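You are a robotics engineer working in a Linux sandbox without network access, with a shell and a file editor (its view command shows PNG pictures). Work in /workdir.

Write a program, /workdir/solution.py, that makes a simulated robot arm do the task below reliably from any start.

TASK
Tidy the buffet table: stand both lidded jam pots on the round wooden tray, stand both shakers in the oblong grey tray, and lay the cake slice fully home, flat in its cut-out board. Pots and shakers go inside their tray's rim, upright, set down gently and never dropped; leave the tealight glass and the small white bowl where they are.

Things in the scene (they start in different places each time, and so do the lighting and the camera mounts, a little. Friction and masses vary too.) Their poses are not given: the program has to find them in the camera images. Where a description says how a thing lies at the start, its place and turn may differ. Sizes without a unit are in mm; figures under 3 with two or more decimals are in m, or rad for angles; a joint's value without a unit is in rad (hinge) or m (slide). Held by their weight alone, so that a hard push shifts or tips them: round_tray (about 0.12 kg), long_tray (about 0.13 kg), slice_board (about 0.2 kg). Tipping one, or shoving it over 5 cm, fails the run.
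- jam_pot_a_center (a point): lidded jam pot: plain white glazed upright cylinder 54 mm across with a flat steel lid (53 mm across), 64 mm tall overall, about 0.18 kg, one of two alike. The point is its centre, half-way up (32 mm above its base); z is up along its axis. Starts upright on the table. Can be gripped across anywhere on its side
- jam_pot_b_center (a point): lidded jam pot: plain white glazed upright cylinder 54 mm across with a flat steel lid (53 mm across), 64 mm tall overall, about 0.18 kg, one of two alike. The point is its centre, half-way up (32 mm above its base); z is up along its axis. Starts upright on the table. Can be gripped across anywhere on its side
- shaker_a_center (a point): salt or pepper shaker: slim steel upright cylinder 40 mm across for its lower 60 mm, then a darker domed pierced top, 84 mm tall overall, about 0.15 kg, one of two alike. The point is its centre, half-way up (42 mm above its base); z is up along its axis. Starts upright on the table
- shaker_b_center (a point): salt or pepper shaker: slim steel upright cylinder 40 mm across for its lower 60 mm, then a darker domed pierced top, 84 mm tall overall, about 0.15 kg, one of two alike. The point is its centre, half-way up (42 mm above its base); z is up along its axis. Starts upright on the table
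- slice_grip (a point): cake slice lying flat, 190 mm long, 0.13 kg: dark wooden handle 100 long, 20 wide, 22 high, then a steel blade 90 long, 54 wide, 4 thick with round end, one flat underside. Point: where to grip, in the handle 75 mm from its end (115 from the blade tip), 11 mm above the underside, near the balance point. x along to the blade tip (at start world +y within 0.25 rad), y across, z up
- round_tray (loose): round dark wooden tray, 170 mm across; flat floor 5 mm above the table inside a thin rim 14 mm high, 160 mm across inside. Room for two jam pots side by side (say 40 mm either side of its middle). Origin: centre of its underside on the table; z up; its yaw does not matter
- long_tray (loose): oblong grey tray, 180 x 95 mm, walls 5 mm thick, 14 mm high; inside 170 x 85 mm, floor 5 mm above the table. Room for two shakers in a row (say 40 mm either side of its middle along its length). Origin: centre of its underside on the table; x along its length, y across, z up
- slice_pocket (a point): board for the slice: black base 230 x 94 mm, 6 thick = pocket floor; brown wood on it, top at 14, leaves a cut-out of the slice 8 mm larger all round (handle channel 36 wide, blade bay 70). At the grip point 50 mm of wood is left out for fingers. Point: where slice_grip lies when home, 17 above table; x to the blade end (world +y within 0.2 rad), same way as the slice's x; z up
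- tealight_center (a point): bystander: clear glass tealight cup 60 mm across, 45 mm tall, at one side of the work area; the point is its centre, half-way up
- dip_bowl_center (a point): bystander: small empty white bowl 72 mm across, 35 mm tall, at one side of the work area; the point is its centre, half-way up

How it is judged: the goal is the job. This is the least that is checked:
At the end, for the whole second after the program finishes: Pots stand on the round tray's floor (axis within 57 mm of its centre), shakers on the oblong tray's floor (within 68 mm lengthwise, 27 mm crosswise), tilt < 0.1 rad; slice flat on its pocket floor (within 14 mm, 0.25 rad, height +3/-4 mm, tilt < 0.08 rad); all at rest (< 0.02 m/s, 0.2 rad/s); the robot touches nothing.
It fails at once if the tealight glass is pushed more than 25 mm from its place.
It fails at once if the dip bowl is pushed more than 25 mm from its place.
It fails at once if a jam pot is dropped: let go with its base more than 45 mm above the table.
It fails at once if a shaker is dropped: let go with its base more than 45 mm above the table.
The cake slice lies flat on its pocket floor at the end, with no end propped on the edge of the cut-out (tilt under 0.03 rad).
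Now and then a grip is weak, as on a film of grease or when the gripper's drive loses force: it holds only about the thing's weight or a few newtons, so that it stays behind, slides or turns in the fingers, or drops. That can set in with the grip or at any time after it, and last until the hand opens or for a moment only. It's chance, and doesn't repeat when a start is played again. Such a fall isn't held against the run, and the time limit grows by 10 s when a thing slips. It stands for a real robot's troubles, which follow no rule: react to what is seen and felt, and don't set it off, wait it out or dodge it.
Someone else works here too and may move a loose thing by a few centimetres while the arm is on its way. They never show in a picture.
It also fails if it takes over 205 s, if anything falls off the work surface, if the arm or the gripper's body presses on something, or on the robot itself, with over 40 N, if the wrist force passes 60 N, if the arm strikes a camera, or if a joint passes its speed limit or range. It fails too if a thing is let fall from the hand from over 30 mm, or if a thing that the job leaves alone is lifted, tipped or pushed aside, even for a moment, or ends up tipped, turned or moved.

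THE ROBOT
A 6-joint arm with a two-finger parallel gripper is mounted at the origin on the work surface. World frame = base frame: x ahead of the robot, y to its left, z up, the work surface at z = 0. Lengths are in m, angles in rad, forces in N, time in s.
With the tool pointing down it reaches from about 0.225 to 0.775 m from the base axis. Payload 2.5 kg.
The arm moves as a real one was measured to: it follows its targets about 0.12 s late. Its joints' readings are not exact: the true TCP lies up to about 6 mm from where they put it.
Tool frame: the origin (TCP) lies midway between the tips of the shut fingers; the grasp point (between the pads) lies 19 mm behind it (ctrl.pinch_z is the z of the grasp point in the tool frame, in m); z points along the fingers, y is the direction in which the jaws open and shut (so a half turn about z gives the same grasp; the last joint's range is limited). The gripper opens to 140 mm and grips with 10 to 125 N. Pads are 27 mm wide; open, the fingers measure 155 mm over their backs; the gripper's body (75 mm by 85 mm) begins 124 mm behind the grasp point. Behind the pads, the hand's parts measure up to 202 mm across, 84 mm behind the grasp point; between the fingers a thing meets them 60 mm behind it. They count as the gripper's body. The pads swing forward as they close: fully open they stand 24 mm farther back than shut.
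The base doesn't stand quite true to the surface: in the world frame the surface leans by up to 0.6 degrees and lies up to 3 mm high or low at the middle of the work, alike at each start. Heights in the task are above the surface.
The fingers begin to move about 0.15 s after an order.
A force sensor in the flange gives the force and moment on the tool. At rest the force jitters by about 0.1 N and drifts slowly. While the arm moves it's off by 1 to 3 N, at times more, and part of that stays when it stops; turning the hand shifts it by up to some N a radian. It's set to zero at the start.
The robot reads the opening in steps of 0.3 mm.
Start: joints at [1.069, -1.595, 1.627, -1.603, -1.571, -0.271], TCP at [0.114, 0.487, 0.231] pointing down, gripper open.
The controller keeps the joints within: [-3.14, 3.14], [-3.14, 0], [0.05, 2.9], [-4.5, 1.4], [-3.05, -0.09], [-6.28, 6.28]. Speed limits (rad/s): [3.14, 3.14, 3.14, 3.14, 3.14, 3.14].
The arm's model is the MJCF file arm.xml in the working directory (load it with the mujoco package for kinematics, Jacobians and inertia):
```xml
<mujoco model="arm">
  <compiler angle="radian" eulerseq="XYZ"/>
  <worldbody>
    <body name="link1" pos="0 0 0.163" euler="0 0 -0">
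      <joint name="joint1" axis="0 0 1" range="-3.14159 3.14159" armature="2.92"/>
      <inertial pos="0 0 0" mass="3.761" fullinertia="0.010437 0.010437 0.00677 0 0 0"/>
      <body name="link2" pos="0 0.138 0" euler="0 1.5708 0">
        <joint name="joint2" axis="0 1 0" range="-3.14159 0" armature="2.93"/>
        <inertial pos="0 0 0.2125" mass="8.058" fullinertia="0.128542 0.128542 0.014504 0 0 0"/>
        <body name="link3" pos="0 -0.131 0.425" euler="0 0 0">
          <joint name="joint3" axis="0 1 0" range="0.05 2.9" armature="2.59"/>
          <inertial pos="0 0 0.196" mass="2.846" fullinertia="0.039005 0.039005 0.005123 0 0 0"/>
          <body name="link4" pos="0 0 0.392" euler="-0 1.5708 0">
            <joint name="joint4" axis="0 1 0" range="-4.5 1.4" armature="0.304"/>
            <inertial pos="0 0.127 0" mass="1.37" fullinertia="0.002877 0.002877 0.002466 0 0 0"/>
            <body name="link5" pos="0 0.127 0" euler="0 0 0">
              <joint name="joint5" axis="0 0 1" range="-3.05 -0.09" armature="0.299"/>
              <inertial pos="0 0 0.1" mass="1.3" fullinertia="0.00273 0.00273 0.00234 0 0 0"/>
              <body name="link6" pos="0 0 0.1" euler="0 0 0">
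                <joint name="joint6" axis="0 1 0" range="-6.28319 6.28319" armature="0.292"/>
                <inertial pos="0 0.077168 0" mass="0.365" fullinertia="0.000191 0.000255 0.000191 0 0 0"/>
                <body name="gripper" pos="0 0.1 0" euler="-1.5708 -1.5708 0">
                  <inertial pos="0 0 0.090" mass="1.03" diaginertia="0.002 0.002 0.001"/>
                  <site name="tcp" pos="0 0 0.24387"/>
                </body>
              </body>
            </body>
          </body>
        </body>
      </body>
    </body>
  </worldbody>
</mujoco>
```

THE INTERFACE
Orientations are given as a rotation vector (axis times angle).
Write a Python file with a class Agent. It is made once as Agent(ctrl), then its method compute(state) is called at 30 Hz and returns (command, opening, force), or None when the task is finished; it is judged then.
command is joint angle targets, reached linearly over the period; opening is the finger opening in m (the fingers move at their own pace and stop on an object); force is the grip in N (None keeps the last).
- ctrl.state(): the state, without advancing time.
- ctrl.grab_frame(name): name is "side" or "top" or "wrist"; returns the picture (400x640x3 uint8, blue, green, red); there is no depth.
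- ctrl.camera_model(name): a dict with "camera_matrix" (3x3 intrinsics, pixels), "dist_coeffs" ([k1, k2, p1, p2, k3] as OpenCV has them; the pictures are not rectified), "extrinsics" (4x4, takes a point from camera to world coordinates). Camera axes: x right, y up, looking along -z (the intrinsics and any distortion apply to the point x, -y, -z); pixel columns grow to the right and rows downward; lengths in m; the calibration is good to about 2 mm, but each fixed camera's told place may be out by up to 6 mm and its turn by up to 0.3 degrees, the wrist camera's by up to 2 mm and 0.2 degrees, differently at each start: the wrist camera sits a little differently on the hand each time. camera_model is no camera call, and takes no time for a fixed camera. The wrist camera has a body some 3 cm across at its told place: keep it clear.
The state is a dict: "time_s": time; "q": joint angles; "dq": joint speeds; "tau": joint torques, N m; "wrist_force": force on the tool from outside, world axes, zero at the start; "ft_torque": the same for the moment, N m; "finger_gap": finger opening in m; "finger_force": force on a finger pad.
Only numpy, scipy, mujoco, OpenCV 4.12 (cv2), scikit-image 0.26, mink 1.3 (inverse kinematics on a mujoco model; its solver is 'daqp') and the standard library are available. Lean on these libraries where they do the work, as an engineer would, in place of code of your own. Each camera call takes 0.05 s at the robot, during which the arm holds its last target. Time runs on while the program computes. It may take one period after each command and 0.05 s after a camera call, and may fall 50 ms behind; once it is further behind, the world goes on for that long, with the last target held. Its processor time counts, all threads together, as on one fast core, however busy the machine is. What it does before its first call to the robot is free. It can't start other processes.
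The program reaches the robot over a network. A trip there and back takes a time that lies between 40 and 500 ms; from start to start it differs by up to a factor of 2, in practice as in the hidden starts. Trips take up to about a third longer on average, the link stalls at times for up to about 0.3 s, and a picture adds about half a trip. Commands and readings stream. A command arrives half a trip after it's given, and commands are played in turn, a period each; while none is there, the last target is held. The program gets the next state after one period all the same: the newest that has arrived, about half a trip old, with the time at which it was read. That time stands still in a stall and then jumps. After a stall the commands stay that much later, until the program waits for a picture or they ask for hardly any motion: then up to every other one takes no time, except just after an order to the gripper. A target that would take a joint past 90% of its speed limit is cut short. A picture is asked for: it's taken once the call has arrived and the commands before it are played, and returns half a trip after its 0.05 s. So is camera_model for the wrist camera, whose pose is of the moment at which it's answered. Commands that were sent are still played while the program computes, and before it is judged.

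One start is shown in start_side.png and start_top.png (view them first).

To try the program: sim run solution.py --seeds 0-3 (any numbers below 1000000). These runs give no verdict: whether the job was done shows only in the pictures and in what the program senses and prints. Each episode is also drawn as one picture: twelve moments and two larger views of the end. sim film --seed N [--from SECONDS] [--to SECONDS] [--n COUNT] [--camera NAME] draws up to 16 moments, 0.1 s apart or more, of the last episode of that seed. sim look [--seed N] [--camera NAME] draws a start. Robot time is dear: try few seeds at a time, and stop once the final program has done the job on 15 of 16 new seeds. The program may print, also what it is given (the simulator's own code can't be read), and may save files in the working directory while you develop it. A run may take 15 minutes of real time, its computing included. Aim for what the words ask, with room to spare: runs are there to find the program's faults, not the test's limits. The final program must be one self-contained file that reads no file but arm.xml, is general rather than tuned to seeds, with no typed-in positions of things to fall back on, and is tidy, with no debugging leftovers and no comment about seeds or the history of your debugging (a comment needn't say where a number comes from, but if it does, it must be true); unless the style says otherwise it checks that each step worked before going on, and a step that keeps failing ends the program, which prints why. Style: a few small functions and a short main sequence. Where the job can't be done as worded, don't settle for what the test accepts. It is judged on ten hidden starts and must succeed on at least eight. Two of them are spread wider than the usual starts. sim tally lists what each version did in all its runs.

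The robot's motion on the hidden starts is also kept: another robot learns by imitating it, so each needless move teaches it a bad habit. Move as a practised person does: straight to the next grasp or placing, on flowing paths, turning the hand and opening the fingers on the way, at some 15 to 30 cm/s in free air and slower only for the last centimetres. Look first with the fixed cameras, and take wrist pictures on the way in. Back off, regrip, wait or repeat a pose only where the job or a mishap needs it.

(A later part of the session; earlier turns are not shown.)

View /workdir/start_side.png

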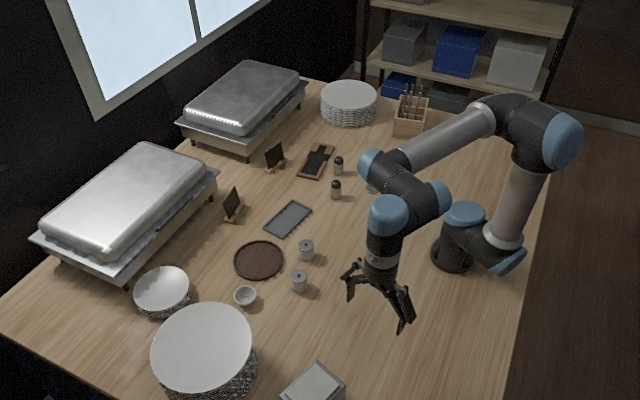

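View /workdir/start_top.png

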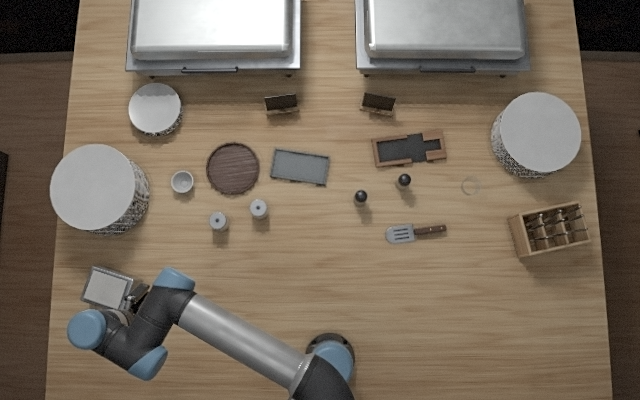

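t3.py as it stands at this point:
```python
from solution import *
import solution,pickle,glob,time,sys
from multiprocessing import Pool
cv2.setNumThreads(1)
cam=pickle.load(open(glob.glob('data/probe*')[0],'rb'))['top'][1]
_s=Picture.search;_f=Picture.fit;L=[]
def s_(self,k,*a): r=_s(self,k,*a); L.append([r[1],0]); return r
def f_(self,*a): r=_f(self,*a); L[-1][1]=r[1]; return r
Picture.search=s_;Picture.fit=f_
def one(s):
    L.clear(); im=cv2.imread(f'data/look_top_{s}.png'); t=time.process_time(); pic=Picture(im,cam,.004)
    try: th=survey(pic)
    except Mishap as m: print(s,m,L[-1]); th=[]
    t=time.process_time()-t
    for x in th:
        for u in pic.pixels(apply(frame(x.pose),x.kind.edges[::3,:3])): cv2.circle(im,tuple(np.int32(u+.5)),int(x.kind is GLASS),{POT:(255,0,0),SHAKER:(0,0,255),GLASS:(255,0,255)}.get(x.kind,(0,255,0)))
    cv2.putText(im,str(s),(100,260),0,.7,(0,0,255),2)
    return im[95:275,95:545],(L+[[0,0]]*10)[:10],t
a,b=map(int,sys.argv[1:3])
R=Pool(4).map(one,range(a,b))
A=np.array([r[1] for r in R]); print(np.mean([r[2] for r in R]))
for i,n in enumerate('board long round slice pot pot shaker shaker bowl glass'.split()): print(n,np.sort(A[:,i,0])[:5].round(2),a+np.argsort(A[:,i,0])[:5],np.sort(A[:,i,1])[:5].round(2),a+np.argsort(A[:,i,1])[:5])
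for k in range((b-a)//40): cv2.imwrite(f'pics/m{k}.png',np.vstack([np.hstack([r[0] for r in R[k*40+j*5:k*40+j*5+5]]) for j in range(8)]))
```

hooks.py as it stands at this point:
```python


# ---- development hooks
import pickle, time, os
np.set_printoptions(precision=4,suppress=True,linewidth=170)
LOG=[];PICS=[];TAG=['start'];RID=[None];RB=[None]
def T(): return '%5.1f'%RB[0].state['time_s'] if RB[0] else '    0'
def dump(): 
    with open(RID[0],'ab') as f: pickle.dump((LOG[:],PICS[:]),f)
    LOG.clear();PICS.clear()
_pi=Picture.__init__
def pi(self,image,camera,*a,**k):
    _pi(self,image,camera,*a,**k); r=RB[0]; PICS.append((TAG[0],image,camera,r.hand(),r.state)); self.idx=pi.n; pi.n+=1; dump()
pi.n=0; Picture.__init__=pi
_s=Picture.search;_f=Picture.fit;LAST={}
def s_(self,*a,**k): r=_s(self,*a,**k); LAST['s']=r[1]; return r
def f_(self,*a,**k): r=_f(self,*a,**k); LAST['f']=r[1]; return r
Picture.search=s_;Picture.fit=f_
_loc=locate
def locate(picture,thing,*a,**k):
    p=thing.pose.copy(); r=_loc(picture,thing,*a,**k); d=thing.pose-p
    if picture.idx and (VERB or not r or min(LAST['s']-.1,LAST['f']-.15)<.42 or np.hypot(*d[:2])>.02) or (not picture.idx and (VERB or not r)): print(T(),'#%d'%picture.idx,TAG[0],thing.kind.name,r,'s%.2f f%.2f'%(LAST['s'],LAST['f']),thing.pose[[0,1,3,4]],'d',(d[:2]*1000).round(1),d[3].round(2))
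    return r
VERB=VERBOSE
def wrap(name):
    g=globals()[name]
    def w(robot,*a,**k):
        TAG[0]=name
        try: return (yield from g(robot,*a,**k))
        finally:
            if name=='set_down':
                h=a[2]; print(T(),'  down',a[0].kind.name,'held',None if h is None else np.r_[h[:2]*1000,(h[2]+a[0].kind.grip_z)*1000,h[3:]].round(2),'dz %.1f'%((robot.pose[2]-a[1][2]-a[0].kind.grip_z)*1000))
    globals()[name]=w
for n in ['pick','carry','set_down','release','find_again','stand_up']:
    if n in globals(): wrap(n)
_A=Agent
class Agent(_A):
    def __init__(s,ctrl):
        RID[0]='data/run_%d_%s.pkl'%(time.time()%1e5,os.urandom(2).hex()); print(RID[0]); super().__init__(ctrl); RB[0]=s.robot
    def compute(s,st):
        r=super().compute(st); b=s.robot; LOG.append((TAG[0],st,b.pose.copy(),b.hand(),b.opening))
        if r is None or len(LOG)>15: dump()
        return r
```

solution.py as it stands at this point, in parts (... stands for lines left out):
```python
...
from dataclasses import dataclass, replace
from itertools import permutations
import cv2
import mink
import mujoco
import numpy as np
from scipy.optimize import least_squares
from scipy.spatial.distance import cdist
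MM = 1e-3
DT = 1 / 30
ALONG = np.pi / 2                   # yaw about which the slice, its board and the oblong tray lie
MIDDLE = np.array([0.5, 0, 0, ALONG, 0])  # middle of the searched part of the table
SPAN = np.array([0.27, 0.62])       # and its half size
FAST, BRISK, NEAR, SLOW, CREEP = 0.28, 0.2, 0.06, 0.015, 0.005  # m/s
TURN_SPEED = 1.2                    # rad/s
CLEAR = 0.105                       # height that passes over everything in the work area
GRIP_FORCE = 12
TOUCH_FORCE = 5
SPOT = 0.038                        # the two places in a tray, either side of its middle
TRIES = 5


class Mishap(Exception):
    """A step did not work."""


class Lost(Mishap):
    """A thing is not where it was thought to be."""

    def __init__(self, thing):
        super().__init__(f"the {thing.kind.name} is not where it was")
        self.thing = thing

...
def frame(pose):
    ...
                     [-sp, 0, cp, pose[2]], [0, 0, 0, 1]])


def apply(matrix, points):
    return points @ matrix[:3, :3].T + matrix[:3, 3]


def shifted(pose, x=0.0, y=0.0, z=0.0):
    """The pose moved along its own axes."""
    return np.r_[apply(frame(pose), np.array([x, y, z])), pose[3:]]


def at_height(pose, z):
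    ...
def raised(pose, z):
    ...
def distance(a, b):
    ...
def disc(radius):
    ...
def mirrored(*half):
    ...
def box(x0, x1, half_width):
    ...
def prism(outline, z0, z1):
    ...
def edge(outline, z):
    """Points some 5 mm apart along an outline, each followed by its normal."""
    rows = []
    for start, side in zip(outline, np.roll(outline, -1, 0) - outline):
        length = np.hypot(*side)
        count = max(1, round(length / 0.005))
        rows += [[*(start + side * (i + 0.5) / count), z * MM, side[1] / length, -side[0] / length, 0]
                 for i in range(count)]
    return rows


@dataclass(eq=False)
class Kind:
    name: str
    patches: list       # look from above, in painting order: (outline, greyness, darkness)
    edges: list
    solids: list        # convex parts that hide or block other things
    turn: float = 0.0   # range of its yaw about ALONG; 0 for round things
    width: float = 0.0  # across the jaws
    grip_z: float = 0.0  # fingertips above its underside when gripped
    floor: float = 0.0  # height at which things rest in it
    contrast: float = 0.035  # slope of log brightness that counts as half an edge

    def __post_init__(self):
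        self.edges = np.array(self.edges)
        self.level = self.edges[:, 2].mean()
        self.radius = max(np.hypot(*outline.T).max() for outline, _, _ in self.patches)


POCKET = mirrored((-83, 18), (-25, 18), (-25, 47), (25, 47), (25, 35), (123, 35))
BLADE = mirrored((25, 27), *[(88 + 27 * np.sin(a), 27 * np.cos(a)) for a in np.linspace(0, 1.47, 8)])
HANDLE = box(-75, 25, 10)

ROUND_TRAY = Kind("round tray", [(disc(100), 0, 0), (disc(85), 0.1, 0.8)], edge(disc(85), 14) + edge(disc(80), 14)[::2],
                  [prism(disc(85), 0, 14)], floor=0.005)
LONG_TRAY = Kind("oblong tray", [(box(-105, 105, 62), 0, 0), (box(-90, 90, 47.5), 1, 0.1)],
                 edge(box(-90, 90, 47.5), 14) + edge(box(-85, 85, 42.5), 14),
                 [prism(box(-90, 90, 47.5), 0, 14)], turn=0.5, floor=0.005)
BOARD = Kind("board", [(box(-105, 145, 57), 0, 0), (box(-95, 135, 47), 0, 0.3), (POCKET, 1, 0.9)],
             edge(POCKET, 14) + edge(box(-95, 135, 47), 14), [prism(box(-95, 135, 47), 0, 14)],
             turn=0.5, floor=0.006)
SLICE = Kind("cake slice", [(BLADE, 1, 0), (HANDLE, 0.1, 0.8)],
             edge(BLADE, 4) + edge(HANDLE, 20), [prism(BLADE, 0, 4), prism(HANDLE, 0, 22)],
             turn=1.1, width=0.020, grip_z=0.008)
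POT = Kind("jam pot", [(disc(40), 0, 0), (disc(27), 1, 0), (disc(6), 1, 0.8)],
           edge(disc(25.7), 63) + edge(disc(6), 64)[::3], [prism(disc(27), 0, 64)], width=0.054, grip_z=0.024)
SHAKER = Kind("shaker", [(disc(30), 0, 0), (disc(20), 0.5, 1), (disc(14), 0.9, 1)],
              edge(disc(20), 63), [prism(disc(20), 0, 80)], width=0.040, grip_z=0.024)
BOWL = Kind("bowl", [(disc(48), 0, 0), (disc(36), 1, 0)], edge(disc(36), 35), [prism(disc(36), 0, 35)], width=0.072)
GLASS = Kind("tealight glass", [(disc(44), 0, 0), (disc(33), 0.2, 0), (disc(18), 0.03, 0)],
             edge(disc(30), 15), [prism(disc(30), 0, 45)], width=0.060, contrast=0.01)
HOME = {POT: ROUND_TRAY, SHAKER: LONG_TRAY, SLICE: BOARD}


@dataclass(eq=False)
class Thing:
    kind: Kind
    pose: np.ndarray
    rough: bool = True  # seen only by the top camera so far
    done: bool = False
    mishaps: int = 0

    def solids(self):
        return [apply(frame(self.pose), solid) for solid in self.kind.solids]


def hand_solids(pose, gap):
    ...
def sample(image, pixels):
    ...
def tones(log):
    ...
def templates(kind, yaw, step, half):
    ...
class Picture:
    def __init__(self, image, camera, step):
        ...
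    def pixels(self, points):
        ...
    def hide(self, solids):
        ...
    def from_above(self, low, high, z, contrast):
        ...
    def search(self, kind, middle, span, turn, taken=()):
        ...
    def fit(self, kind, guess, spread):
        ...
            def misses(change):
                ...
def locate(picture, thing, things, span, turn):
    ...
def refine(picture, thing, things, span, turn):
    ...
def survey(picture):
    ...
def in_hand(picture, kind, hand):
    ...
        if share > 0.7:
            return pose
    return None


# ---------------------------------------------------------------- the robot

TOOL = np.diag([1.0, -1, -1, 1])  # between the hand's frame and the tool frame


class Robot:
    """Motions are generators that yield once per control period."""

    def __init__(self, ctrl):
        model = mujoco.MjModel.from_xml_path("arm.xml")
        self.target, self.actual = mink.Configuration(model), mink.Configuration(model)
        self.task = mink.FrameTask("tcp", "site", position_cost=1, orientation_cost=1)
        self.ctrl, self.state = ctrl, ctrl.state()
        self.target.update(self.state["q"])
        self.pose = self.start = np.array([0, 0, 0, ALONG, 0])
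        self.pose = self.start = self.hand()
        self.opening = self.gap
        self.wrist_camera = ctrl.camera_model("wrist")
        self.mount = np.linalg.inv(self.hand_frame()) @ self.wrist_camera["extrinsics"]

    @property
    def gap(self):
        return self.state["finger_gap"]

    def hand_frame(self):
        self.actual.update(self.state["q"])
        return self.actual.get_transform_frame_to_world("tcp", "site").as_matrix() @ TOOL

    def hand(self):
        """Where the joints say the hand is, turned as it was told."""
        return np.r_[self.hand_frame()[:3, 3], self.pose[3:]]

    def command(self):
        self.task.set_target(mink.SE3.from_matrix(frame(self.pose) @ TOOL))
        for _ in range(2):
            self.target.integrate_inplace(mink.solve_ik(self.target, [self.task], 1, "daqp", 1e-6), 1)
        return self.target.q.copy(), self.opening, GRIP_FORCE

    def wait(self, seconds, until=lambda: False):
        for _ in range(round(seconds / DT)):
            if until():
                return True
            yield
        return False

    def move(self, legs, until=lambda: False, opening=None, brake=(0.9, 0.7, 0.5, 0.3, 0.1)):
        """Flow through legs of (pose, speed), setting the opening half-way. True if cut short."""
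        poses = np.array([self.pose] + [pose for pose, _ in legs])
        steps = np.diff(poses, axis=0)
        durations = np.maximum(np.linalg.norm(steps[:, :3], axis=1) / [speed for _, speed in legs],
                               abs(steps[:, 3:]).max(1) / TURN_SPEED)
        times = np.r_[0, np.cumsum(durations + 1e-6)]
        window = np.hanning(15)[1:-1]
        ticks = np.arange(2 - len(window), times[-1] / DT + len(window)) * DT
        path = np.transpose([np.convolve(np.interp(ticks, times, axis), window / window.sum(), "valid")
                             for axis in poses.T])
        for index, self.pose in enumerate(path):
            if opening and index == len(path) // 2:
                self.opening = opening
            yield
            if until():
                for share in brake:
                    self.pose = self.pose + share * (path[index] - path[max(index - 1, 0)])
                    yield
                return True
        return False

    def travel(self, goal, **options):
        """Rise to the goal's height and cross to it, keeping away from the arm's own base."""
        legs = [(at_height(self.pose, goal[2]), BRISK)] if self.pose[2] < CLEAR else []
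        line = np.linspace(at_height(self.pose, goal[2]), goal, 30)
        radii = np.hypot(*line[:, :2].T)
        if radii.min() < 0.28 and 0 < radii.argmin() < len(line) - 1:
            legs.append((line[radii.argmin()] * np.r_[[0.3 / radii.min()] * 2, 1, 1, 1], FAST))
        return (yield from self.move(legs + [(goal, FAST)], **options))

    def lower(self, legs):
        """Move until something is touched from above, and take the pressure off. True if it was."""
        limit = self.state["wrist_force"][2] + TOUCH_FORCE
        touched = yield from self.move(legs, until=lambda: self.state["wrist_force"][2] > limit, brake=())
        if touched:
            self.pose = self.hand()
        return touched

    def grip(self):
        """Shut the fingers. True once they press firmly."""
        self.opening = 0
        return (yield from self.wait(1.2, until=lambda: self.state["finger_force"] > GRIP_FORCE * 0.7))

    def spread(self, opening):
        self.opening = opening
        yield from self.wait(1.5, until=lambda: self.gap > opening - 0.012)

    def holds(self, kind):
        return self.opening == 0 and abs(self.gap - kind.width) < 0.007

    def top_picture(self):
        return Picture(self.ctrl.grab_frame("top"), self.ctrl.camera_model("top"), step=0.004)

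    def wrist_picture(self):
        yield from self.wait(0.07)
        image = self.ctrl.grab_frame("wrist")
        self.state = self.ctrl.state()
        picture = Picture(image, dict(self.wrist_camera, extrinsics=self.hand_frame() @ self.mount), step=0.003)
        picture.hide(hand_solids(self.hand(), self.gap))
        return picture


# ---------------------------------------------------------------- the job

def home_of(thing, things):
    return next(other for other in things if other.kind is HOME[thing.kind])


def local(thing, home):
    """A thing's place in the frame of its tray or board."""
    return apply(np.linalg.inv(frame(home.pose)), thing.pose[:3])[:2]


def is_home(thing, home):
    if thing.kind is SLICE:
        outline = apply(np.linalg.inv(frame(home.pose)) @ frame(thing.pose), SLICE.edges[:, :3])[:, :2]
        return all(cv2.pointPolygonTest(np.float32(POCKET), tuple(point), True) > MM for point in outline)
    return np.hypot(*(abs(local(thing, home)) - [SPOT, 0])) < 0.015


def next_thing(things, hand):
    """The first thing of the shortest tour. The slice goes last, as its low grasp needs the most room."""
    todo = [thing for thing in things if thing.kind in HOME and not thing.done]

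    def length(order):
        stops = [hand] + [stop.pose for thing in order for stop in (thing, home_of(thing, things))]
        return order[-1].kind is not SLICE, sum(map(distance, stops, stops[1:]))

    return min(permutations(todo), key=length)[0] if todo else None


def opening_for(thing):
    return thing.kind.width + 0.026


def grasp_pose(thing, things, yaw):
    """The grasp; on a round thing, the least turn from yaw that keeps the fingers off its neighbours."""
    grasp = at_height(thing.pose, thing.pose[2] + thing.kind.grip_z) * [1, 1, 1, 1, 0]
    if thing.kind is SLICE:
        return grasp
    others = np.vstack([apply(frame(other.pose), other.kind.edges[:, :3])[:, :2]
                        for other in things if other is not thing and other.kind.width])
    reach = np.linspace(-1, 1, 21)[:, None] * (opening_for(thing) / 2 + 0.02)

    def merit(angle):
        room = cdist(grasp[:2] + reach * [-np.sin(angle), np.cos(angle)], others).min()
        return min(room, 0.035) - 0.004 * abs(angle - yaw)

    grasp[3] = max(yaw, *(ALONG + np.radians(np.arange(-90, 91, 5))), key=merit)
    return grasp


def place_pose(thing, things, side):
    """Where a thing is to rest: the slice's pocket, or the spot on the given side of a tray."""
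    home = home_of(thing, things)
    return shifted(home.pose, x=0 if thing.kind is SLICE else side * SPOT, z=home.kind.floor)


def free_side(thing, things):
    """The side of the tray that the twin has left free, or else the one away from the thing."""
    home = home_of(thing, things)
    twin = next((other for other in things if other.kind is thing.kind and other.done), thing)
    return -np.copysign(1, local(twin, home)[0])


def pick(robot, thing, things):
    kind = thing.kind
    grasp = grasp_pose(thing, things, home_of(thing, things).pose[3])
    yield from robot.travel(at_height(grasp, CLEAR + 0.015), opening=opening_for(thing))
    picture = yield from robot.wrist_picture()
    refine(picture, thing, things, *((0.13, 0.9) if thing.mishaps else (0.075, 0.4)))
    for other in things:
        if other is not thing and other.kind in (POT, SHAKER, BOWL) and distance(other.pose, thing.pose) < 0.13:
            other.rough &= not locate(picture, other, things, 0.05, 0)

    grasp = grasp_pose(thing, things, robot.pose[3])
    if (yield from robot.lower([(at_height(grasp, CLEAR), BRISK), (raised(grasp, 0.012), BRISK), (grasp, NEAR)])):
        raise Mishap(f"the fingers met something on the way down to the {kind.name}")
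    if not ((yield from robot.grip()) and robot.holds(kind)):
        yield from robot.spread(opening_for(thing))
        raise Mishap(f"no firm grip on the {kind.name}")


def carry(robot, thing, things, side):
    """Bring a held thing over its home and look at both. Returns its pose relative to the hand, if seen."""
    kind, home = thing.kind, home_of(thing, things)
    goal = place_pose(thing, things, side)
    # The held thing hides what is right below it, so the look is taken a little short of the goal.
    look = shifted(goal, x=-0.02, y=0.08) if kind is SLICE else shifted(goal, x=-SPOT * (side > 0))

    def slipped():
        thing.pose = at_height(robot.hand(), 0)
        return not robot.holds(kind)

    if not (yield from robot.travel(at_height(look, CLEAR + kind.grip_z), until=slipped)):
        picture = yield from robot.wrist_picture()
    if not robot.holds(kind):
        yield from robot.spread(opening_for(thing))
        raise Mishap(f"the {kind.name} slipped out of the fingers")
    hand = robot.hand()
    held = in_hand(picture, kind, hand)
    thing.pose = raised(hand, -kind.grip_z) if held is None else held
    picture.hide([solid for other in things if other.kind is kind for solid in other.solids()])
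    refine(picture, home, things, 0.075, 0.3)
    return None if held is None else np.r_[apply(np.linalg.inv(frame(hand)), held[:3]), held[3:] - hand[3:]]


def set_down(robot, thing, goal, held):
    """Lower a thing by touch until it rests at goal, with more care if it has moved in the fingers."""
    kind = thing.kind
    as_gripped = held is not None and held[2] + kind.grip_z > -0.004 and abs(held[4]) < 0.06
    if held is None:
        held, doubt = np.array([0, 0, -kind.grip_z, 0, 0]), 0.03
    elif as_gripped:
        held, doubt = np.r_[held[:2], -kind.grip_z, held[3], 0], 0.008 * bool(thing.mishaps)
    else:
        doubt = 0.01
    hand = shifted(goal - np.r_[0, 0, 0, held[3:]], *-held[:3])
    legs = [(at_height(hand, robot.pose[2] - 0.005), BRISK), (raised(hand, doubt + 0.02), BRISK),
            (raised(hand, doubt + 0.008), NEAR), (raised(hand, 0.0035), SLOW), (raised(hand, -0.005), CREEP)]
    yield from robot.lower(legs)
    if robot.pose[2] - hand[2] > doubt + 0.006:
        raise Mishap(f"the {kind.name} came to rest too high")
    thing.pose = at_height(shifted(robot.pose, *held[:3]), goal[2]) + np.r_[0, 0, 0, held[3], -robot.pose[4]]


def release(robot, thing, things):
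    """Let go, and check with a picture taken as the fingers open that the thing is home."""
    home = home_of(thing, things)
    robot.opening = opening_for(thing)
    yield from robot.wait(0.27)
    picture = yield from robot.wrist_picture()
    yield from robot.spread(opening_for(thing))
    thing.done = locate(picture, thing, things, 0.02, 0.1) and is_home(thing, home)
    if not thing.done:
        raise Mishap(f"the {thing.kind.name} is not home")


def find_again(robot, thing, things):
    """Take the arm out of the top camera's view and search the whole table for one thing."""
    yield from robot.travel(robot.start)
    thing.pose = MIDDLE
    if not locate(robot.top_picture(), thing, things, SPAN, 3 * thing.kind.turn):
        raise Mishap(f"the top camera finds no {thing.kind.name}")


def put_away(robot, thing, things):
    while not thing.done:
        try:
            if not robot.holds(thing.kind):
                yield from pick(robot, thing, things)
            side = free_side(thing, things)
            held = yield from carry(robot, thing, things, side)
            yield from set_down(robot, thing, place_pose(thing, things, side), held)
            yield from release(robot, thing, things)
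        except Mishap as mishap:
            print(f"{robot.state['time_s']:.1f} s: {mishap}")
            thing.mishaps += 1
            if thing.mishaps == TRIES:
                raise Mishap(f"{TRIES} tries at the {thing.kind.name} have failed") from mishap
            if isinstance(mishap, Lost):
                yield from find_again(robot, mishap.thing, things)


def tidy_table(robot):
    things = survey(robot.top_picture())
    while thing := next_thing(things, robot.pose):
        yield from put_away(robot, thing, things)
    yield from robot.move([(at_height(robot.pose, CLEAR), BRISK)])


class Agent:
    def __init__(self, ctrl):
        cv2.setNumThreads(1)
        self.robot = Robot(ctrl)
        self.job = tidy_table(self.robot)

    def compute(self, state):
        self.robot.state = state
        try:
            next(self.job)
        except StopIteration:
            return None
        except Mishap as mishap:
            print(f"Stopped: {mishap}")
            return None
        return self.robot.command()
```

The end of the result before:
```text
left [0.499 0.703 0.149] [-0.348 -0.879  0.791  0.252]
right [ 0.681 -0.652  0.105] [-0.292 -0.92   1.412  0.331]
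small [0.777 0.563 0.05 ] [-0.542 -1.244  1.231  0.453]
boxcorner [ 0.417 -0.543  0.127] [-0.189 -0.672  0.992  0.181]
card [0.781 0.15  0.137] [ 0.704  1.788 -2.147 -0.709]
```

```bash
cd /workdir; python - <<'E'
s=open('solution.py').read()
s=s.replace("(disc(20), 0.5, 1), (disc(14), 0.9, 1)","(disc(20), 0.25, 1), (disc(14), 0.5, 1)")
s=s.replace('''class Lost(Mishap):''','''class WeakGrip(Mishap):
    """The grip gave way with the thing still standing between the fingers."""


class Lost(Mishap):''')
a=s.index('TOOL = np.diag')
s=s[:a]+'''TOOL = np.diag([1.0, -1, -1, 1])  # between the hand's frame and the tool frame


def smooth_path(start, legs):
    """Poses, one a period, through legs of (pose, speed), with starts, corners and stops rounded off."""
    poses = np.array([start] + [pose for pose, _ in legs])
    steps = np.diff(poses, axis=0)
    durations = np.maximum(np.linalg.norm(steps[:, :3], axis=1) / [speed for _, speed in legs],
                           abs(steps[:, 3:]).max(1) / TURN_SPEED)
    times = np.r_[0, np.cumsum(durations + 1e-6)]
    window = np.hanning(15)[1:-1]
    ticks = np.arange(2 - len(window), times[-1] / DT + len(window)) * DT
    return np.transpose([np.convolve(np.interp(ticks, times, axis), window / window.sum(), "valid")
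                         for axis in poses.T])


class Robot:
    """Its motions are generators that yield once per control period."""

    def __init__(self, ctrl):
        model = mujoco.MjModel.from_xml_path("arm.xml")
        self.target, self.actual = mink.Configuration(model), mink.Configuration(model)
        self.task = mink.FrameTask("tcp", "site", position_cost=1, orientation_cost=1)
        self.ctrl, self.state = ctrl, ctrl.state()
        self.target.update(self.state["q"])
        hand = self.hand_frame()
        self.pose = self.start = np.r_[hand[:3, 3], np.arctan2(hand[1, 0], hand[0, 0]), 0]
        self.opening = self.gap
        self.wrist_camera = ctrl.camera_model("wrist")
        self.mount = np.linalg.inv(hand) @ self.wrist_camera["extrinsics"]

    @property
    def gap(self):
        return self.state["finger_gap"]

    def grips_firmly(self):
        return self.state["finger_force"] > 0.7 * GRIP_FORCE

    def holds(self, kind):
        return self.opening < kind.width and abs(self.gap - kind.width) < 0.005

    def hand_frame(self):
        self.actual.update(self.state["q"])
        return self.actual.get_transform_frame_to_world("tcp", "site").as_matrix() @ TOOL

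    def hand(self):
        """Where the joints say the hand is, turned as it was told."""
        return np.r_[self.hand_frame()[:3, 3], self.pose[3:]]

    def command(self):
        self.task.set_target(mink.SE3.from_matrix(frame(self.pose) @ TOOL))
        for _ in range(2):
            self.target.integrate_inplace(mink.solve_ik(self.target, [self.task], 1, "daqp", 1e-6), 1)
        return self.target.q.copy(), self.opening, GRIP_FORCE

    def wait(self, seconds, until=lambda: False):
        for _ in range(round(seconds / DT)):
            if until():
                break
            yield

    def spread(self, opening):
        self.opening = opening
        yield from self.wait(1.5, until=lambda: self.gap > opening - 0.012)

    def travel(self, goal, until=lambda: False, opening=None):
        """Rise and cross to the goal, setting the opening once clear. True if it braked short of it."""
        above = at_height(self.pose, goal[2])
        legs = [(above, BRISK)] if self.pose[2] < CLEAR else []
        line = np.linspace(above, goal, 30)
        radii = np.hypot(*line[:, :2].T)
        if radii.min() < min(0.28, radii[0], radii[-1]):  # swing round the arm's own base
            legs.append((line[radii.argmin()] * np.r_[[0.3 / radii.min()] * 2, 1, 1, 1], FAST))
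        for pose in smooth_path(self.pose, legs + [(goal, FAST)]):
            step, self.pose = pose - self.pose, pose
            if opening and pose[2] > CLEAR:
                self.opening = opening
            yield
            if until():
                for share in (0.9, 0.7, 0.5, 0.3, 0.1):
                    self.pose = self.pose + share * step
                    yield
                return True
        return False

    def lower(self, legs, until=lambda: False):
        """Go down through legs. At a touch, or on until, return to where that was felt and give True."""
        limit = self.state["wrist_force"][2] + TOUCH_FORCE
        for self.pose in smooth_path(self.pose, legs):
            yield
            if self.state["wrist_force"][2] > limit or until():
                self.pose = self.hand()
                return True
        return False

    def top_picture(self):
        return Picture(self.ctrl.grab_frame("top"), self.ctrl.camera_model("top"), step=0.004)

    def wrist_picture(self):
        yield from self.wait(2 * DT)  # the arm lags behind its target
        image = self.ctrl.grab_frame("wrist")
        self.state = self.ctrl.state()
        picture = Picture(image, dict(self.wrist_camera, extrinsics=self.hand_frame() @ self.mount), step=0.003)
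        picture.hide(hand_solids(self.hand(), self.gap))
        return picture


# ---------------------------------------------------------------- planning

def home_of(thing, things):
    return next(other for other in things if other.kind is HOME[thing.kind])


def depth_inside(outline, points):
    """How far inside an outline each point lies, seen from above; negative outside."""
    return np.array([cv2.pointPolygonTest(np.float32(outline), tuple(point[:2]), True) for point in points])


def is_home(thing, home):
    if thing.kind is SLICE:
        return depth_inside(POCKET, local(home.pose, thing.outline())).min() > MM
    x, y, _ = local(home.pose, thing.pose[:3])
    return np.hypot(abs(x) - SPOT, y) < 0.015


def resting_height(thing, things):
    """0 on the table; on or across a tray or the board, about half-way between their floors and rims."""
    rims = [cv2.convexHull(np.float32(other.outline()[:, :2])) for other in things if other.kind.floor]
    return 0.008 * any(depth_inside(rim, thing.outline()).max() > 0.005 for rim in rims)


def next_thing(things, hand):
    """The first thing of the shortest tour. The slice goes last, as its low grasp needs the most room."""
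    todo = [thing for thing in things if thing.kind in HOME and not thing.done]

    def length(order):
        stops = [hand] + [stop.pose for thing in order for stop in (thing, home_of(thing, things))]
        return order[-1].kind is not SLICE, sum(map(distance, stops, stops[1:]))

    return min(permutations(todo), key=length)[0] if todo else None


def grasp_pose(thing, things, yaw):
    """The grasp; on a round thing, the least turn from yaw that keeps the fingers off its neighbours."""
    grasp = raised(thing.pose, thing.kind.grip_z)
    if thing.kind is SLICE:
        return grasp
    others = np.vstack([other.outline()[:, :2] for other in things if other is not thing and other.kind.width])
    fingers = np.linspace(-1, 1, 21)[:, None] * (thing.kind.opening / 2 + 0.02)

    def merit(angle):
        room = cdist(grasp[:2] + fingers * [-np.sin(angle), np.cos(angle)], others).min()
        return min(room, 0.035) - 0.004 * abs(angle - yaw)

    grasp[3] = max(yaw, *(ALONG + np.radians(np.arange(-90, 91, 5))), key=merit)
    return grasp


def free_spot(thing, things):
    """How far along its home a thing goes: opposite its twin, or else at the far end."""
    twin = next((other for other in things if other.kind is thing.kind and other.done), thing)
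    return 0 if thing.kind is SLICE else -np.copysign(SPOT, local(home_of(thing, things).pose, twin.pose[:3])[0])


# ---------------------------------------------------------------- the steps

def reach(robot, thing, things):
    """Go over a thing, look at it and its neighbours, and lower the open fingers around it."""
    kind, home = thing.kind, home_of(thing, things)
    above = at_height(grasp_pose(thing, things, home.pose[3]), CLEAR + 0.015)
    yield from robot.travel(above, opening=kind.opening)
    picture = yield from robot.wrist_picture()
    refine(picture, thing, things, *((0.13, 0.9) if thing.mishaps else (0.075, 0.4)))
    thing.done = not home.rough and is_home(thing, home)
    if thing.done:
        return
    for other in things:
        if other is not thing and other.kind in (POT, SHAKER, BOWL) and distance(other.pose, thing.pose) < 0.13:
            other.rough &= not locate(picture, other, things, 0.05, 0)

    thing.doubt = resting_height(thing, things) if thing.mishaps else 0
    thing.pose = at_height(thing.pose, thing.doubt)
    grasp = grasp_pose(thing, things, robot.pose[3])
    legs = [(at_height(grasp, CLEAR), BRISK), (raised(grasp, 0.012), BRISK), (grasp, SLOW if thing.doubt else NEAR)]
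    if (yield from robot.lower(legs)):
        raise Mishap(f"the fingers met something on the way down to the {kind.name}")


def grip(robot, kind):
    robot.opening = kind.width - 0.009
    yield from robot.wait(0.9, until=robot.grips_firmly)
    if not robot.holds(kind):
        raise Mishap(f"the fingers missed the {kind.name}")
    if not robot.grips_firmly():
        raise WeakGrip(f"the grip on the {kind.name} is weak")


def check_held(robot, thing, where):
    if not robot.holds(thing.kind):
        thing.pose = at_height(where, 0) * [1, 1, 1, 1, 0]
        raise Mishap(f"the {thing.kind.name} slipped out of the fingers")


def carry(robot, thing, goal):
    """Lift a thing and bring it to where the wrist camera sees its goal past it."""
    kind, start = thing.kind, robot.pose
    look = shifted(goal, x=-0.02, y=0.08) if kind is SLICE else goal
    trail = [start]

    def trouble():
        trail.append(robot.hand())
        return not robot.holds(kind) or (not robot.grips_firmly() and robot.pose[2] < start[2] + 0.015)

    if (yield from robot.travel(at_height(look, CLEAR + kind.grip_z), until=trouble)):
        check_held(robot, thing, trail[-1])
        yield from robot.lower([(start, NEAR / 2)])
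        raise WeakGrip(f"the grip on the {kind.name} gave way")


def look_down(robot, thing, things):
    """Look at the held thing and its home. Returns the thing's pose in the hand's frame, if made out."""
    picture = yield from robot.wrist_picture()
    hand = robot.hand()
    check_held(robot, thing, hand)
    seen = in_hand(picture, thing.kind, hand)
    thing.pose = raised(hand, -thing.kind.grip_z) if seen is None else seen
    picture.hide([solid for other in things if other.kind is thing.kind for solid in other.solids()])
    refine(picture, home_of(thing, things), things, 0.075, 0.3)
    return None if seen is None else np.r_[local(hand, seen[:3]), seen[3:] - hand[3:]]


def set_down(robot, thing, goal, held):
    """Lower a thing by touch until it rests at goal, slowing sooner if its height is in doubt."""
    kind = thing.kind
    if held is None:
        held, doubt = np.array([0, 0, -kind.grip_z, 0, 0]), 0.03
    elif held[2] < -kind.grip_z - 0.004 or abs(held[4]) > 0.09:
        doubt = 0.01
    else:
        held, doubt = np.r_[held[:2], -kind.grip_z, held[3], 0], thing.doubt
    hand = shifted(goal - np.r_[0, 0, 0, held[3:]], *-held[:3])
    legs = [(at_height(hand, robot.pose[2] - 0.005), BRISK), (raised(hand, doubt + 0.02), BRISK),
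            (raised(hand, doubt + 0.008), NEAR), (raised(hand, 0.0035), SLOW),
            (raised(hand, -0.005 - thing.doubt), CREEP)]
    yield from robot.lower(legs, until=lambda: not robot.holds(kind))
    check_held(robot, thing, robot.hand())
    if robot.pose[2] - hand[2] > doubt + 0.0065:
        raise Mishap(f"the {kind.name} came to rest too high")
    thing.pose = goal


def release(robot, thing, things):
    """Let go, and check with a picture taken as the fingers open that the thing is home."""
    robot.opening = thing.kind.opening
    yield from robot.wait(0.2)
    picture = yield from robot.wrist_picture()
    yield from robot.spread(thing.kind.opening)
    thing.done = locate(picture, thing, things, 0.02, 0.1) and is_home(thing, home_of(thing, things))
    if not thing.done:
        raise Mishap(f"the {thing.kind.name} is not home")


def place(robot, thing, things):
    home, spot = home_of(thing, things), free_spot(thing, things)
    yield from carry(robot, thing, shifted(home.pose, x=min(spot, 0)))
    held = yield from look_down(robot, thing, things)
    yield from set_down(robot, thing, shifted(home.pose, x=spot, z=home.kind.floor), held)
    yield from release(robot, thing, things)


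def find_again(robot, thing, things):
    """Take the arm out of the top camera's view and search the whole table for one thing."""
    yield from robot.travel(robot.start)
    picture = robot.top_picture()
    picture.hide([solid for other in things if other is not thing and other.kind.width for solid in other.solids()])
    thing.pose = MIDDLE
    if not locate(picture, thing, things, SPAN, 3 * thing.kind.turn):
        raise Mishap(f"the top camera finds no {thing.kind.name}")


def put_away(robot, thing, things):
    """Take a thing home, picking the work up again wherever a mishap leaves it."""
    kind, mishap = thing.kind, None
    while not thing.done:
        try:
            if not robot.holds(kind) and not isinstance(mishap, WeakGrip):
                yield from reach(robot, thing, things)
            if not thing.done:
                yield from grip(robot, kind)
                yield from place(robot, thing, things)
        except Mishap as error:
            mishap = error
            thing.mishaps += 1
            print(f"{robot.state['time_s']:.1f} s: {mishap}")
            if thing.mishaps == TRIES:
                raise Mishap(f"{TRIES} tries at the {kind.name} have failed") from mishap
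            if isinstance(mishap, WeakGrip) or not robot.holds(kind):
                yield from robot.spread(kind.opening)
            if isinstance(mishap, Lost):
                yield from find_again(robot, mishap.thing, things)


def tidy_table(robot):
    things = survey(robot.top_picture())
    while thing := next_thing(things, robot.pose):
        yield from put_away(robot, thing, things)
    yield from robot.travel(at_height(robot.pose, CLEAR))


class Agent:
    def __init__(self, ctrl):
        cv2.setNumThreads(1)
        self.robot = Robot(ctrl)
        self.job = tidy_table(self.robot)

    def compute(self, state):
        self.robot.state = state
        try:
            next(self.job)
        except StopIteration:
            return None
        except Mishap as mishap:
            print(f"Stopped: {mishap}")
            return None
        return self.robot.command()
'''
s=s.replace('''def shifted(pose''','''def local(pose, points):
    return apply(np.linalg.inv(frame(pose)), points)


def shifted(pose''')
s=s.replace('''        self.radius = max(''','''        self.opening = self.width + 0.026
        self.radius = max(''')
s=s.replace('''    mishaps: int = 0

''','''    mishaps: int = 0
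    doubt: float = 0.0  # about the height at which it was gripped

    def outline(self):
        return apply(frame(self.pose), self.kind.edges[:, :3])

''')
open('solution.py','w').write(s)
h=open('hooks.py').read().replace("['pick','carry','set_down','release','find_again','stand_up']","['reach','grip','carry','look_down','set_down','release','find_again','stand_up']")
open('hooks.py','w').write(h)
E
OMP_NUM_THREADS=1 python t3.py 0 120 | grep shaker; sed -n 1,330p solution.py
```

```text
shaker [0.77 0.79 0.79 0.79 0.79] [86 38 34 70 35] [0.92 0.92 0.94 0.94 0.94] [19 62 47 27 61]
shaker [0.63 0.69 0.74 0.74 0.75] [ 71  41 100  10  86] [0.75 0.86 0.92 0.94 0.94] [ 50   5  88  51 101]
"""Tidy the buffet table: jam pots onto the round tray, shakers into the oblong tray, slice into its board.

The top camera finds everything, a wrist picture on the way in fixes each grasp and placing, and
each thing is set down by touch. A pose is (x, y, z, yaw, pitch) with z up; a thing's origin is on
its underside, the hand's is the TCP, with x towards the wrist camera and the jaws along y.
"""
from dataclasses import dataclass, replace
from itertools import permutations

import cv2
import mink
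import mujoco
import numpy as np
from scipy.optimize import least_squares
from scipy.spatial.distance import cdist

MM = 1e-3
DT = 1 / 30
ALONG = np.pi / 2                   # yaw about which the slice, its board and the oblong tray lie
MIDDLE = np.array([0.5, 0, 0, ALONG, 0])  # middle of the searched part of the table
SPAN = np.array([0.27, 0.62])       # and its half size
FAST, BRISK, NEAR, SLOW, CREEP = 0.28, 0.2, 0.06, 0.015, 0.005  # m/s
TURN_SPEED = 1.2                    # rad/s
CLEAR = 0.105                       # height that passes over everything in the work area
GRIP_FORCE = 12
TOUCH_FORCE = 5
SPOT = 0.038                        # the two places in a tray, either side of its middle
TRIES = 5


class Mishap(Exception):
    """A step did not work."""


class WeakGrip(Mishap):
    """The grip gave way with the thing still standing between the fingers."""


class Lost(Mishap):
    """A thing is not where it was thought to be."""

    def __init__(self, thing):
        super().__init__(f"the {thing.kind.name} is not where it was")
        self.thing = thing


# ---------------------------------------------------------------- shapes

def frame(pose):
    (cy, cp), (sy, sp) = np.cos(pose[3:]), np.sin(pose[3:])
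    return np.array([[cy * cp, -sy, cy * sp, pose[0]], [sy * cp, cy, sy * sp, pose[1]],
                     [-sp, 0, cp, pose[2]], [0, 0, 0, 1]])


def apply(matrix, points):
    return points @ matrix[:3, :3].T + matrix[:3, 3]


def local(pose, points):
    return apply(np.linalg.inv(frame(pose)), points)


def shifted(pose, x=0.0, y=0.0, z=0.0):
    """The pose moved along its own axes."""
    return np.r_[apply(frame(pose), np.array([x, y, z])), pose[3:]]


def at_height(pose, z):
    return np.r_[pose[:2], z, pose[3:]]


def raised(pose, z):
    return at_height(pose, pose[2] + z)


def distance(a, b):
    return np.hypot(*(a[:2] - b[:2]))


def disc(radius):
    angles = np.linspace(0, 2 * np.pi, 36, endpoint=False)
    return radius * MM * np.c_[np.cos(angles), np.sin(angles)]


def mirrored(*half):
    half = np.array(half) * MM
    return np.vstack([half * [1, -1], half[::-1]])


def box(x0, x1, half_width):
    return mirrored((x0, half_width), (x1, half_width))


def prism(outline, z0, z1):
    return np.vstack([np.c_[outline, np.full(len(outline), z * MM)] for z in (z0, z1)])


def edge(outline, z):
    """Points some 5 mm apart along an outline, each followed by its normal."""
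    rows = []
    for start, side in zip(outline, np.roll(outline, -1, 0) - outline):
        length = np.hypot(*side)
        count = max(1, round(length / 0.005))
        rows += [[*(start + side * (i + 0.5) / count), z * MM, side[1] / length, -side[0] / length, 0]
                 for i in range(count)]
    return rows


@dataclass(eq=False)
class Kind:
    name: str
    patches: list       # look from above, in painting order: (outline, greyness, darkness)
    edges: list
    solids: list        # convex parts that hide or block other things
    turn: float = 0.0   # range of its yaw about ALONG; 0 for round things
    width: float = 0.0  # across the jaws
    grip_z: float = 0.0  # fingertips above its underside when gripped
    floor: float = 0.0  # height at which things rest in it
    contrast: float = 0.035  # slope of log brightness that counts as half an edge

    def __post_init__(self):
        self.edges = np.array(self.edges)
        self.level = self.edges[:, 2].mean()
        self.opening = self.width + 0.026
        self.radius = max(np.hypot(*outline.T).max() for outline, _, _ in self.patches)


POCKET = mirrored((-83, 18), (-25, 18), (-25, 47), (25, 47), (25, 35), (123, 35))
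BLADE = mirrored((25, 27), *[(88 + 27 * np.sin(a), 27 * np.cos(a)) for a in np.linspace(0, 1.47, 8)])
HANDLE = box(-75, 25, 10)

ROUND_TRAY = Kind("round tray", [(disc(100), 0, 0), (disc(85), 0.1, 0.8)], edge(disc(85), 14) + edge(disc(80), 14)[::2],
                  [prism(disc(85), 0, 14)], floor=0.005)
LONG_TRAY = Kind("oblong tray", [(box(-105, 105, 62), 0, 0), (box(-90, 90, 47.5), 1, 0.1)],
                 edge(box(-90, 90, 47.5), 14) + edge(box(-85, 85, 42.5), 14),
                 [prism(box(-90, 90, 47.5), 0, 14)], turn=0.5, floor=0.005)
BOARD = Kind("board", [(box(-105, 145, 57), 0, 0), (box(-95, 135, 47), 0, 0.3), (POCKET, 1, 0.9)],
             edge(POCKET, 14) + edge(box(-95, 135, 47), 14), [prism(box(-95, 135, 47), 0, 14)],
             turn=0.5, floor=0.006)
SLICE = Kind("cake slice", [(BLADE, 1, 0), (HANDLE, 0.1, 0.8)],
             edge(BLADE, 4) + edge(HANDLE, 20), [prism(BLADE, 0, 4), prism(HANDLE, 0, 22)],
             turn=1.1, width=0.020, grip_z=0.008)
POT = Kind("jam pot", [(disc(40), 0, 0), (disc(27), 1, 0), (disc(6), 1, 0.8)],
           edge(disc(25.7), 63) + edge(disc(6), 64)[::3], [prism(disc(27), 0, 64)], width=0.054, grip_z=0.024)
SHAKER = Kind("shaker", [(disc(30), 0, 0), (disc(20), 0.25, 1), (disc(14), 0.5, 1)],
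              edge(disc(20), 63), [prism(disc(20), 0, 80)], width=0.040, grip_z=0.024)
BOWL = Kind("bowl", [(disc(48), 0, 0), (disc(36), 1, 0)], edge(disc(36), 35), [prism(disc(36), 0, 35)], width=0.072)
GLASS = Kind("tealight glass", [(disc(44), 0, 0), (disc(33), 0.2, 0), (disc(18), 0.03, 0)],
             edge(disc(30), 15), [prism(disc(30), 0, 45)], width=0.060, contrast=0.01)
HOME = {POT: ROUND_TRAY, SHAKER: LONG_TRAY, SLICE: BOARD}


@dataclass(eq=False)
class Thing:
    kind: Kind
    pose: np.ndarray
    rough: bool = True  # seen only by the top camera so far
    done: bool = False
    mishaps: int = 0
    doubt: float = 0.0  # about the height at which it was gripped

    def outline(self):
        return apply(frame(self.pose), self.kind.edges[:, :3])

    def solids(self):
        return [apply(frame(self.pose), solid) for solid in self.kind.solids]


def hand_solids(pose, gap):
    """Convex parts around the two fingers and the palm."""
    y = gap / 2 / MM
    sections = [(14, [(y, 0), (y + 8, 0), (y + 19, 68), (y, 68)]),
                (11, [(y + 3, 66), (y + 40, 72), (70, 165), (11, 165)]),
                (18, [(0, 150), (40, 150), (40, 170), (0, 170)])]
    return [apply(frame(pose), MM * np.array([(x, side * y, z) for x in (-half, half) for y, z in section]))
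            for half, section in sections for side in (-1, 1)]


# ---------------------------------------------------------------- vision

def sample(image, pixels):
    return cv2.remap(image, pixels.astype(np.float32), None, cv2.INTER_LINEAR)


def tones(log):
    """How much greyer and how much darker than the table around it each pixel is, 0 to 1."""
    small = cv2.resize(log, None, fx=1 / 8, fy=1 / 8, interpolation=cv2.INTER_AREA)
    warmth, light = small[..., 2] - small[..., 0], small[..., 1]
    middle = np.s_[6:30, 20:60]
    wood = ((abs(warmth / np.percentile(warmth[middle], 65) - 1) < 0.3)
            & (light > np.percentile(light[middle], 60) - 0.4)).astype(np.float32) + 1e-4
    table = cv2.GaussianBlur(small * wood[..., None], (0, 0), 4) / cv2.GaussianBlur(wood, (0, 0), 4)[..., None]
    table = cv2.resize(table, log.shape[1::-1])
    grey = 1 - (log[..., 2] - log[..., 0]) / np.maximum(table[..., 2] - table[..., 0], 0.15)
    return np.clip(np.dstack([grey, (table[..., 1] - log[..., 1]) / 0.7]), -0.1, 1)


def templates(kind, yaw, step, half):
    """A kind's tones, edge directions and edges from above; a perfect match correlates to 1 with each."""
    size, turn = 2 * half + 1, frame([0, 0, 0, yaw, 0])[:2, :2].T
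    canvas = np.zeros((4 * size, 4 * size, 3), np.float32)
    for outline, grey, dark in kind.patches:
        cv2.fillPoly(canvas, [np.int32((outline @ turn / step + half) * 4 + 2)], (grey, dark, 1))
    tone, cover = np.dsplit(cv2.resize(canvas, (size, size), interpolation=cv2.INTER_AREA), [2])
    tone = tone - cover * tone.sum((0, 1)) / cover.sum()
    lines = np.zeros((size, size), complex)
    cols, rows = np.int32(kind.edges[:, :2] @ turn / step + half + 0.5).T
    np.add.at(lines, (rows, cols), (kind.edges[:, 3:5] @ turn @ [1, 1j]) ** 2 / len(rows))
    return tone / (tone ** 2).sum(), np.dstack([lines.real, lines.imag]), abs(lines)


class Picture:
    def __init__(self, image, camera, step):
        self.camera, self.step = camera, step
        self.to_camera = np.diag([1, -1, -1, 1]) @ np.linalg.inv(camera["extrinsics"])
        self.log = np.log(np.float32(image) + 10)
        self.tones = tones(self.log)
        self.visible = np.ones(image.shape[:2], np.float32)

    def pixels(self, points):
        points = apply(self.to_camera, points)
        flat = points[..., :2] / points[..., 2:]
        flat *= 1 + self.camera["dist_coeffs"][0] * (flat ** 2).sum(-1, keepdims=True)
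        matrix = self.camera["camera_matrix"]
        return flat * np.diag(matrix)[:2] + matrix[:2, 2]

    def hide(self, solids):
        for solid in solids:
            hull = cv2.convexHull(np.int32(self.pixels(solid) + 0.5))
            cv2.fillConvexPoly(self.visible, hull, 0)

    def from_above(self, low, high, z, contrast):
        """Tones, edge directions (as doubled angles) and visibility in a level plane."""
        xs, ys = (np.arange(a, b, self.step) for a, b in zip(low, high))
        pixels = self.pixels(np.dstack(np.broadcast_arrays(xs, ys[:, None], z)))
        log = sample(self.log, pixels)
        visible = cv2.erode(sample(self.visible, pixels), None)[..., None]
        lines = (((cv2.Sobel(log, -1, 1, 0) + 1j * cv2.Sobel(log, -1, 0, 1)) / 8) ** 2).mean(2)
        lines /= abs(lines) + contrast ** 2
        return sample(self.tones, pixels) * visible, np.dstack([lines.real, lines.imag]) * visible, visible

    def search(self, kind, middle, span, turn, taken=()):
        """Best match within span (x, y) and turn of a pose, away from the things taken: (pose, score)."""
        half = int(kind.radius / self.step) + 1
        low, high = middle[:2] - span, middle[:2] + span
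        views = self.from_above(low - half * self.step, high + half * self.step, middle[2] + kind.level,
                                kind.contrast)
        yaws = middle[3] + np.arange(-turn, turn + 0.01, 0.1)
        scores = []
        for yaw in yaws:
            tone, line, share = (cv2.matchTemplate(np.float32(view), np.float32(template), cv2.TM_CCORR)
                                 for view, template in zip(views, templates(kind, yaw, self.step, half)))
            tone, line = np.array([tone, line]) / np.maximum(share, 0.5)
            scores.append(np.sqrt(np.clip(np.minimum(tone, 2.2 - tone), 0, 1) * np.clip(line, 0, 1)))
        scores = np.array(scores)
        ys, xs = np.indices(scores.shape[1:]) * self.step + low[::-1, None, None]
        for other in taken:
            scores[:, np.hypot(xs - other.pose[0], ys - other.pose[1]) < 0.04] = 0
        index, row, col = np.unravel_index(scores.argmax(), scores.shape)
        return np.array([xs[row, col], ys[row, col], middle[2], yaws[index], 0]), scores.max()

    def fit(self, kind, guess, spread):
        """Fit a kind's edges, from a guess good to about spread: (pose, share of visible edges found)."""
        pose, points = guess, kind.edges[:, :3]
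        for reach in (4, 3, 2):
            pixels = self.pixels(apply(frame(pose), points))
            normals = self.pixels(apply(frame(pose), points + MM * kind.edges[:, 3:])) - pixels
            normals /= np.linalg.norm(normals, axis=1, keepdims=True)
            offsets = np.arange(-reach - 0.5, reach + 0.6, 0.25)
            rays = pixels[:, None] + offsets[:, None] * normals[:, None]
            profile = sample(self.log, rays)
            slope = np.linalg.norm(profile[:, 4:] - profile[:, :-4], axis=2)
            best = (slope * np.exp(-(offsets[2:-2] / reach) ** 2)).argmax(1)
            targets = pixels + offsets[best + 2, None] * normals
            visible = sample(self.visible, rays).min(1) > 0.99
            strong = visible & (slope.max(1) > 0.07)

            def misses(change):
                found = self.pixels(apply(frame(guess + change * spread), points))
                return np.r_[np.arcsinh(2 * ((found - targets) * normals).sum(1)[strong]) / 2, change / 2]

            result = least_squares(misses, np.zeros(5), max_nfev=6)
            pose = guess + result.x * spread
        return pose, (abs(result.fun[:-5]) < 0.75).sum() / max(visible.sum(), len(points) / 4)


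def locate(picture, thing, things, span, turn):
    """Update a thing's pose from a picture. False if it is not seen within span and turn of it."""
    kind = thing.kind
    taken = [other for other in things if other is not thing and other.kind is kind]
    pose, score = picture.search(kind, thing.pose, span, turn if kind.turn else 0, taken)
    spread = np.array([0.004, 0.004, 0, 0.05 if kind.turn else 0, 0])
    fits = [picture.fit(kind, pose + [0, 0, 0, yaw, 0], spread) for yaw in ((0, -0.04, 0.04) if kind.turn else (0,))]
    pose, share = max(fits, key=lambda fit: fit[1])
    seen = score > 0.4 and share > 0.4
    if seen:
        thing.pose = pose
    return seen


def refine(picture, thing, things, span, turn):
    """Locate a thing in a wrist picture. A small correction is the top camera's error, shared by the others."""
    before = thing.pose
    if not locate(picture, thing, things, span, turn):
        raise Lost(thing)
    if thing.rough and distance(before, thing.pose) < 0.025:
        for other in things:
            if other.rough and other is not thing:
                other.pose = other.pose + (thing.pose - before) * [1, 1, 0, 0, 0]
    thing.rough = False


def survey(picture):
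    """Every thing on the table, from a picture of the top camera."""
    things = []
    for kind in (BOARD, LONG_TRAY, ROUND_TRAY, SLICE, POT, POT, SHAKER, SHAKER):
        things.append(Thing(kind, MIDDLE))
        if not locate(picture, things[-1], things, SPAN, kind.turn):
            raise Mishap(f"the top camera finds no {kind.name}")
    picture.hide([solid for thing in things for solid in thing.solids()])
    things.append(Thing(BOWL, picture.search(BOWL, MIDDLE, SPAN, 0)[0]))
    # The glass is only a faint ring, so whatever is plainly not table is left out of its search.
    relief = cv2.morphologyEx(picture.log[..., 1], cv2.MORPH_GRADIENT, np.ones((3, 3)))
    picture.visible[cv2.dilate(np.maximum(picture.tones[..., 0], 2 * relief), np.ones((5, 5))) > 0.7] = 0
    return things + [Thing(GLASS, picture.search(GLASS, MIDDLE, SPAN, 0)[0])]


def in_hand(picture, kind, hand):
    """Pose of the held thing, which may have slid or turned between the pads; None if not made out."""
    if kind is SLICE:
```

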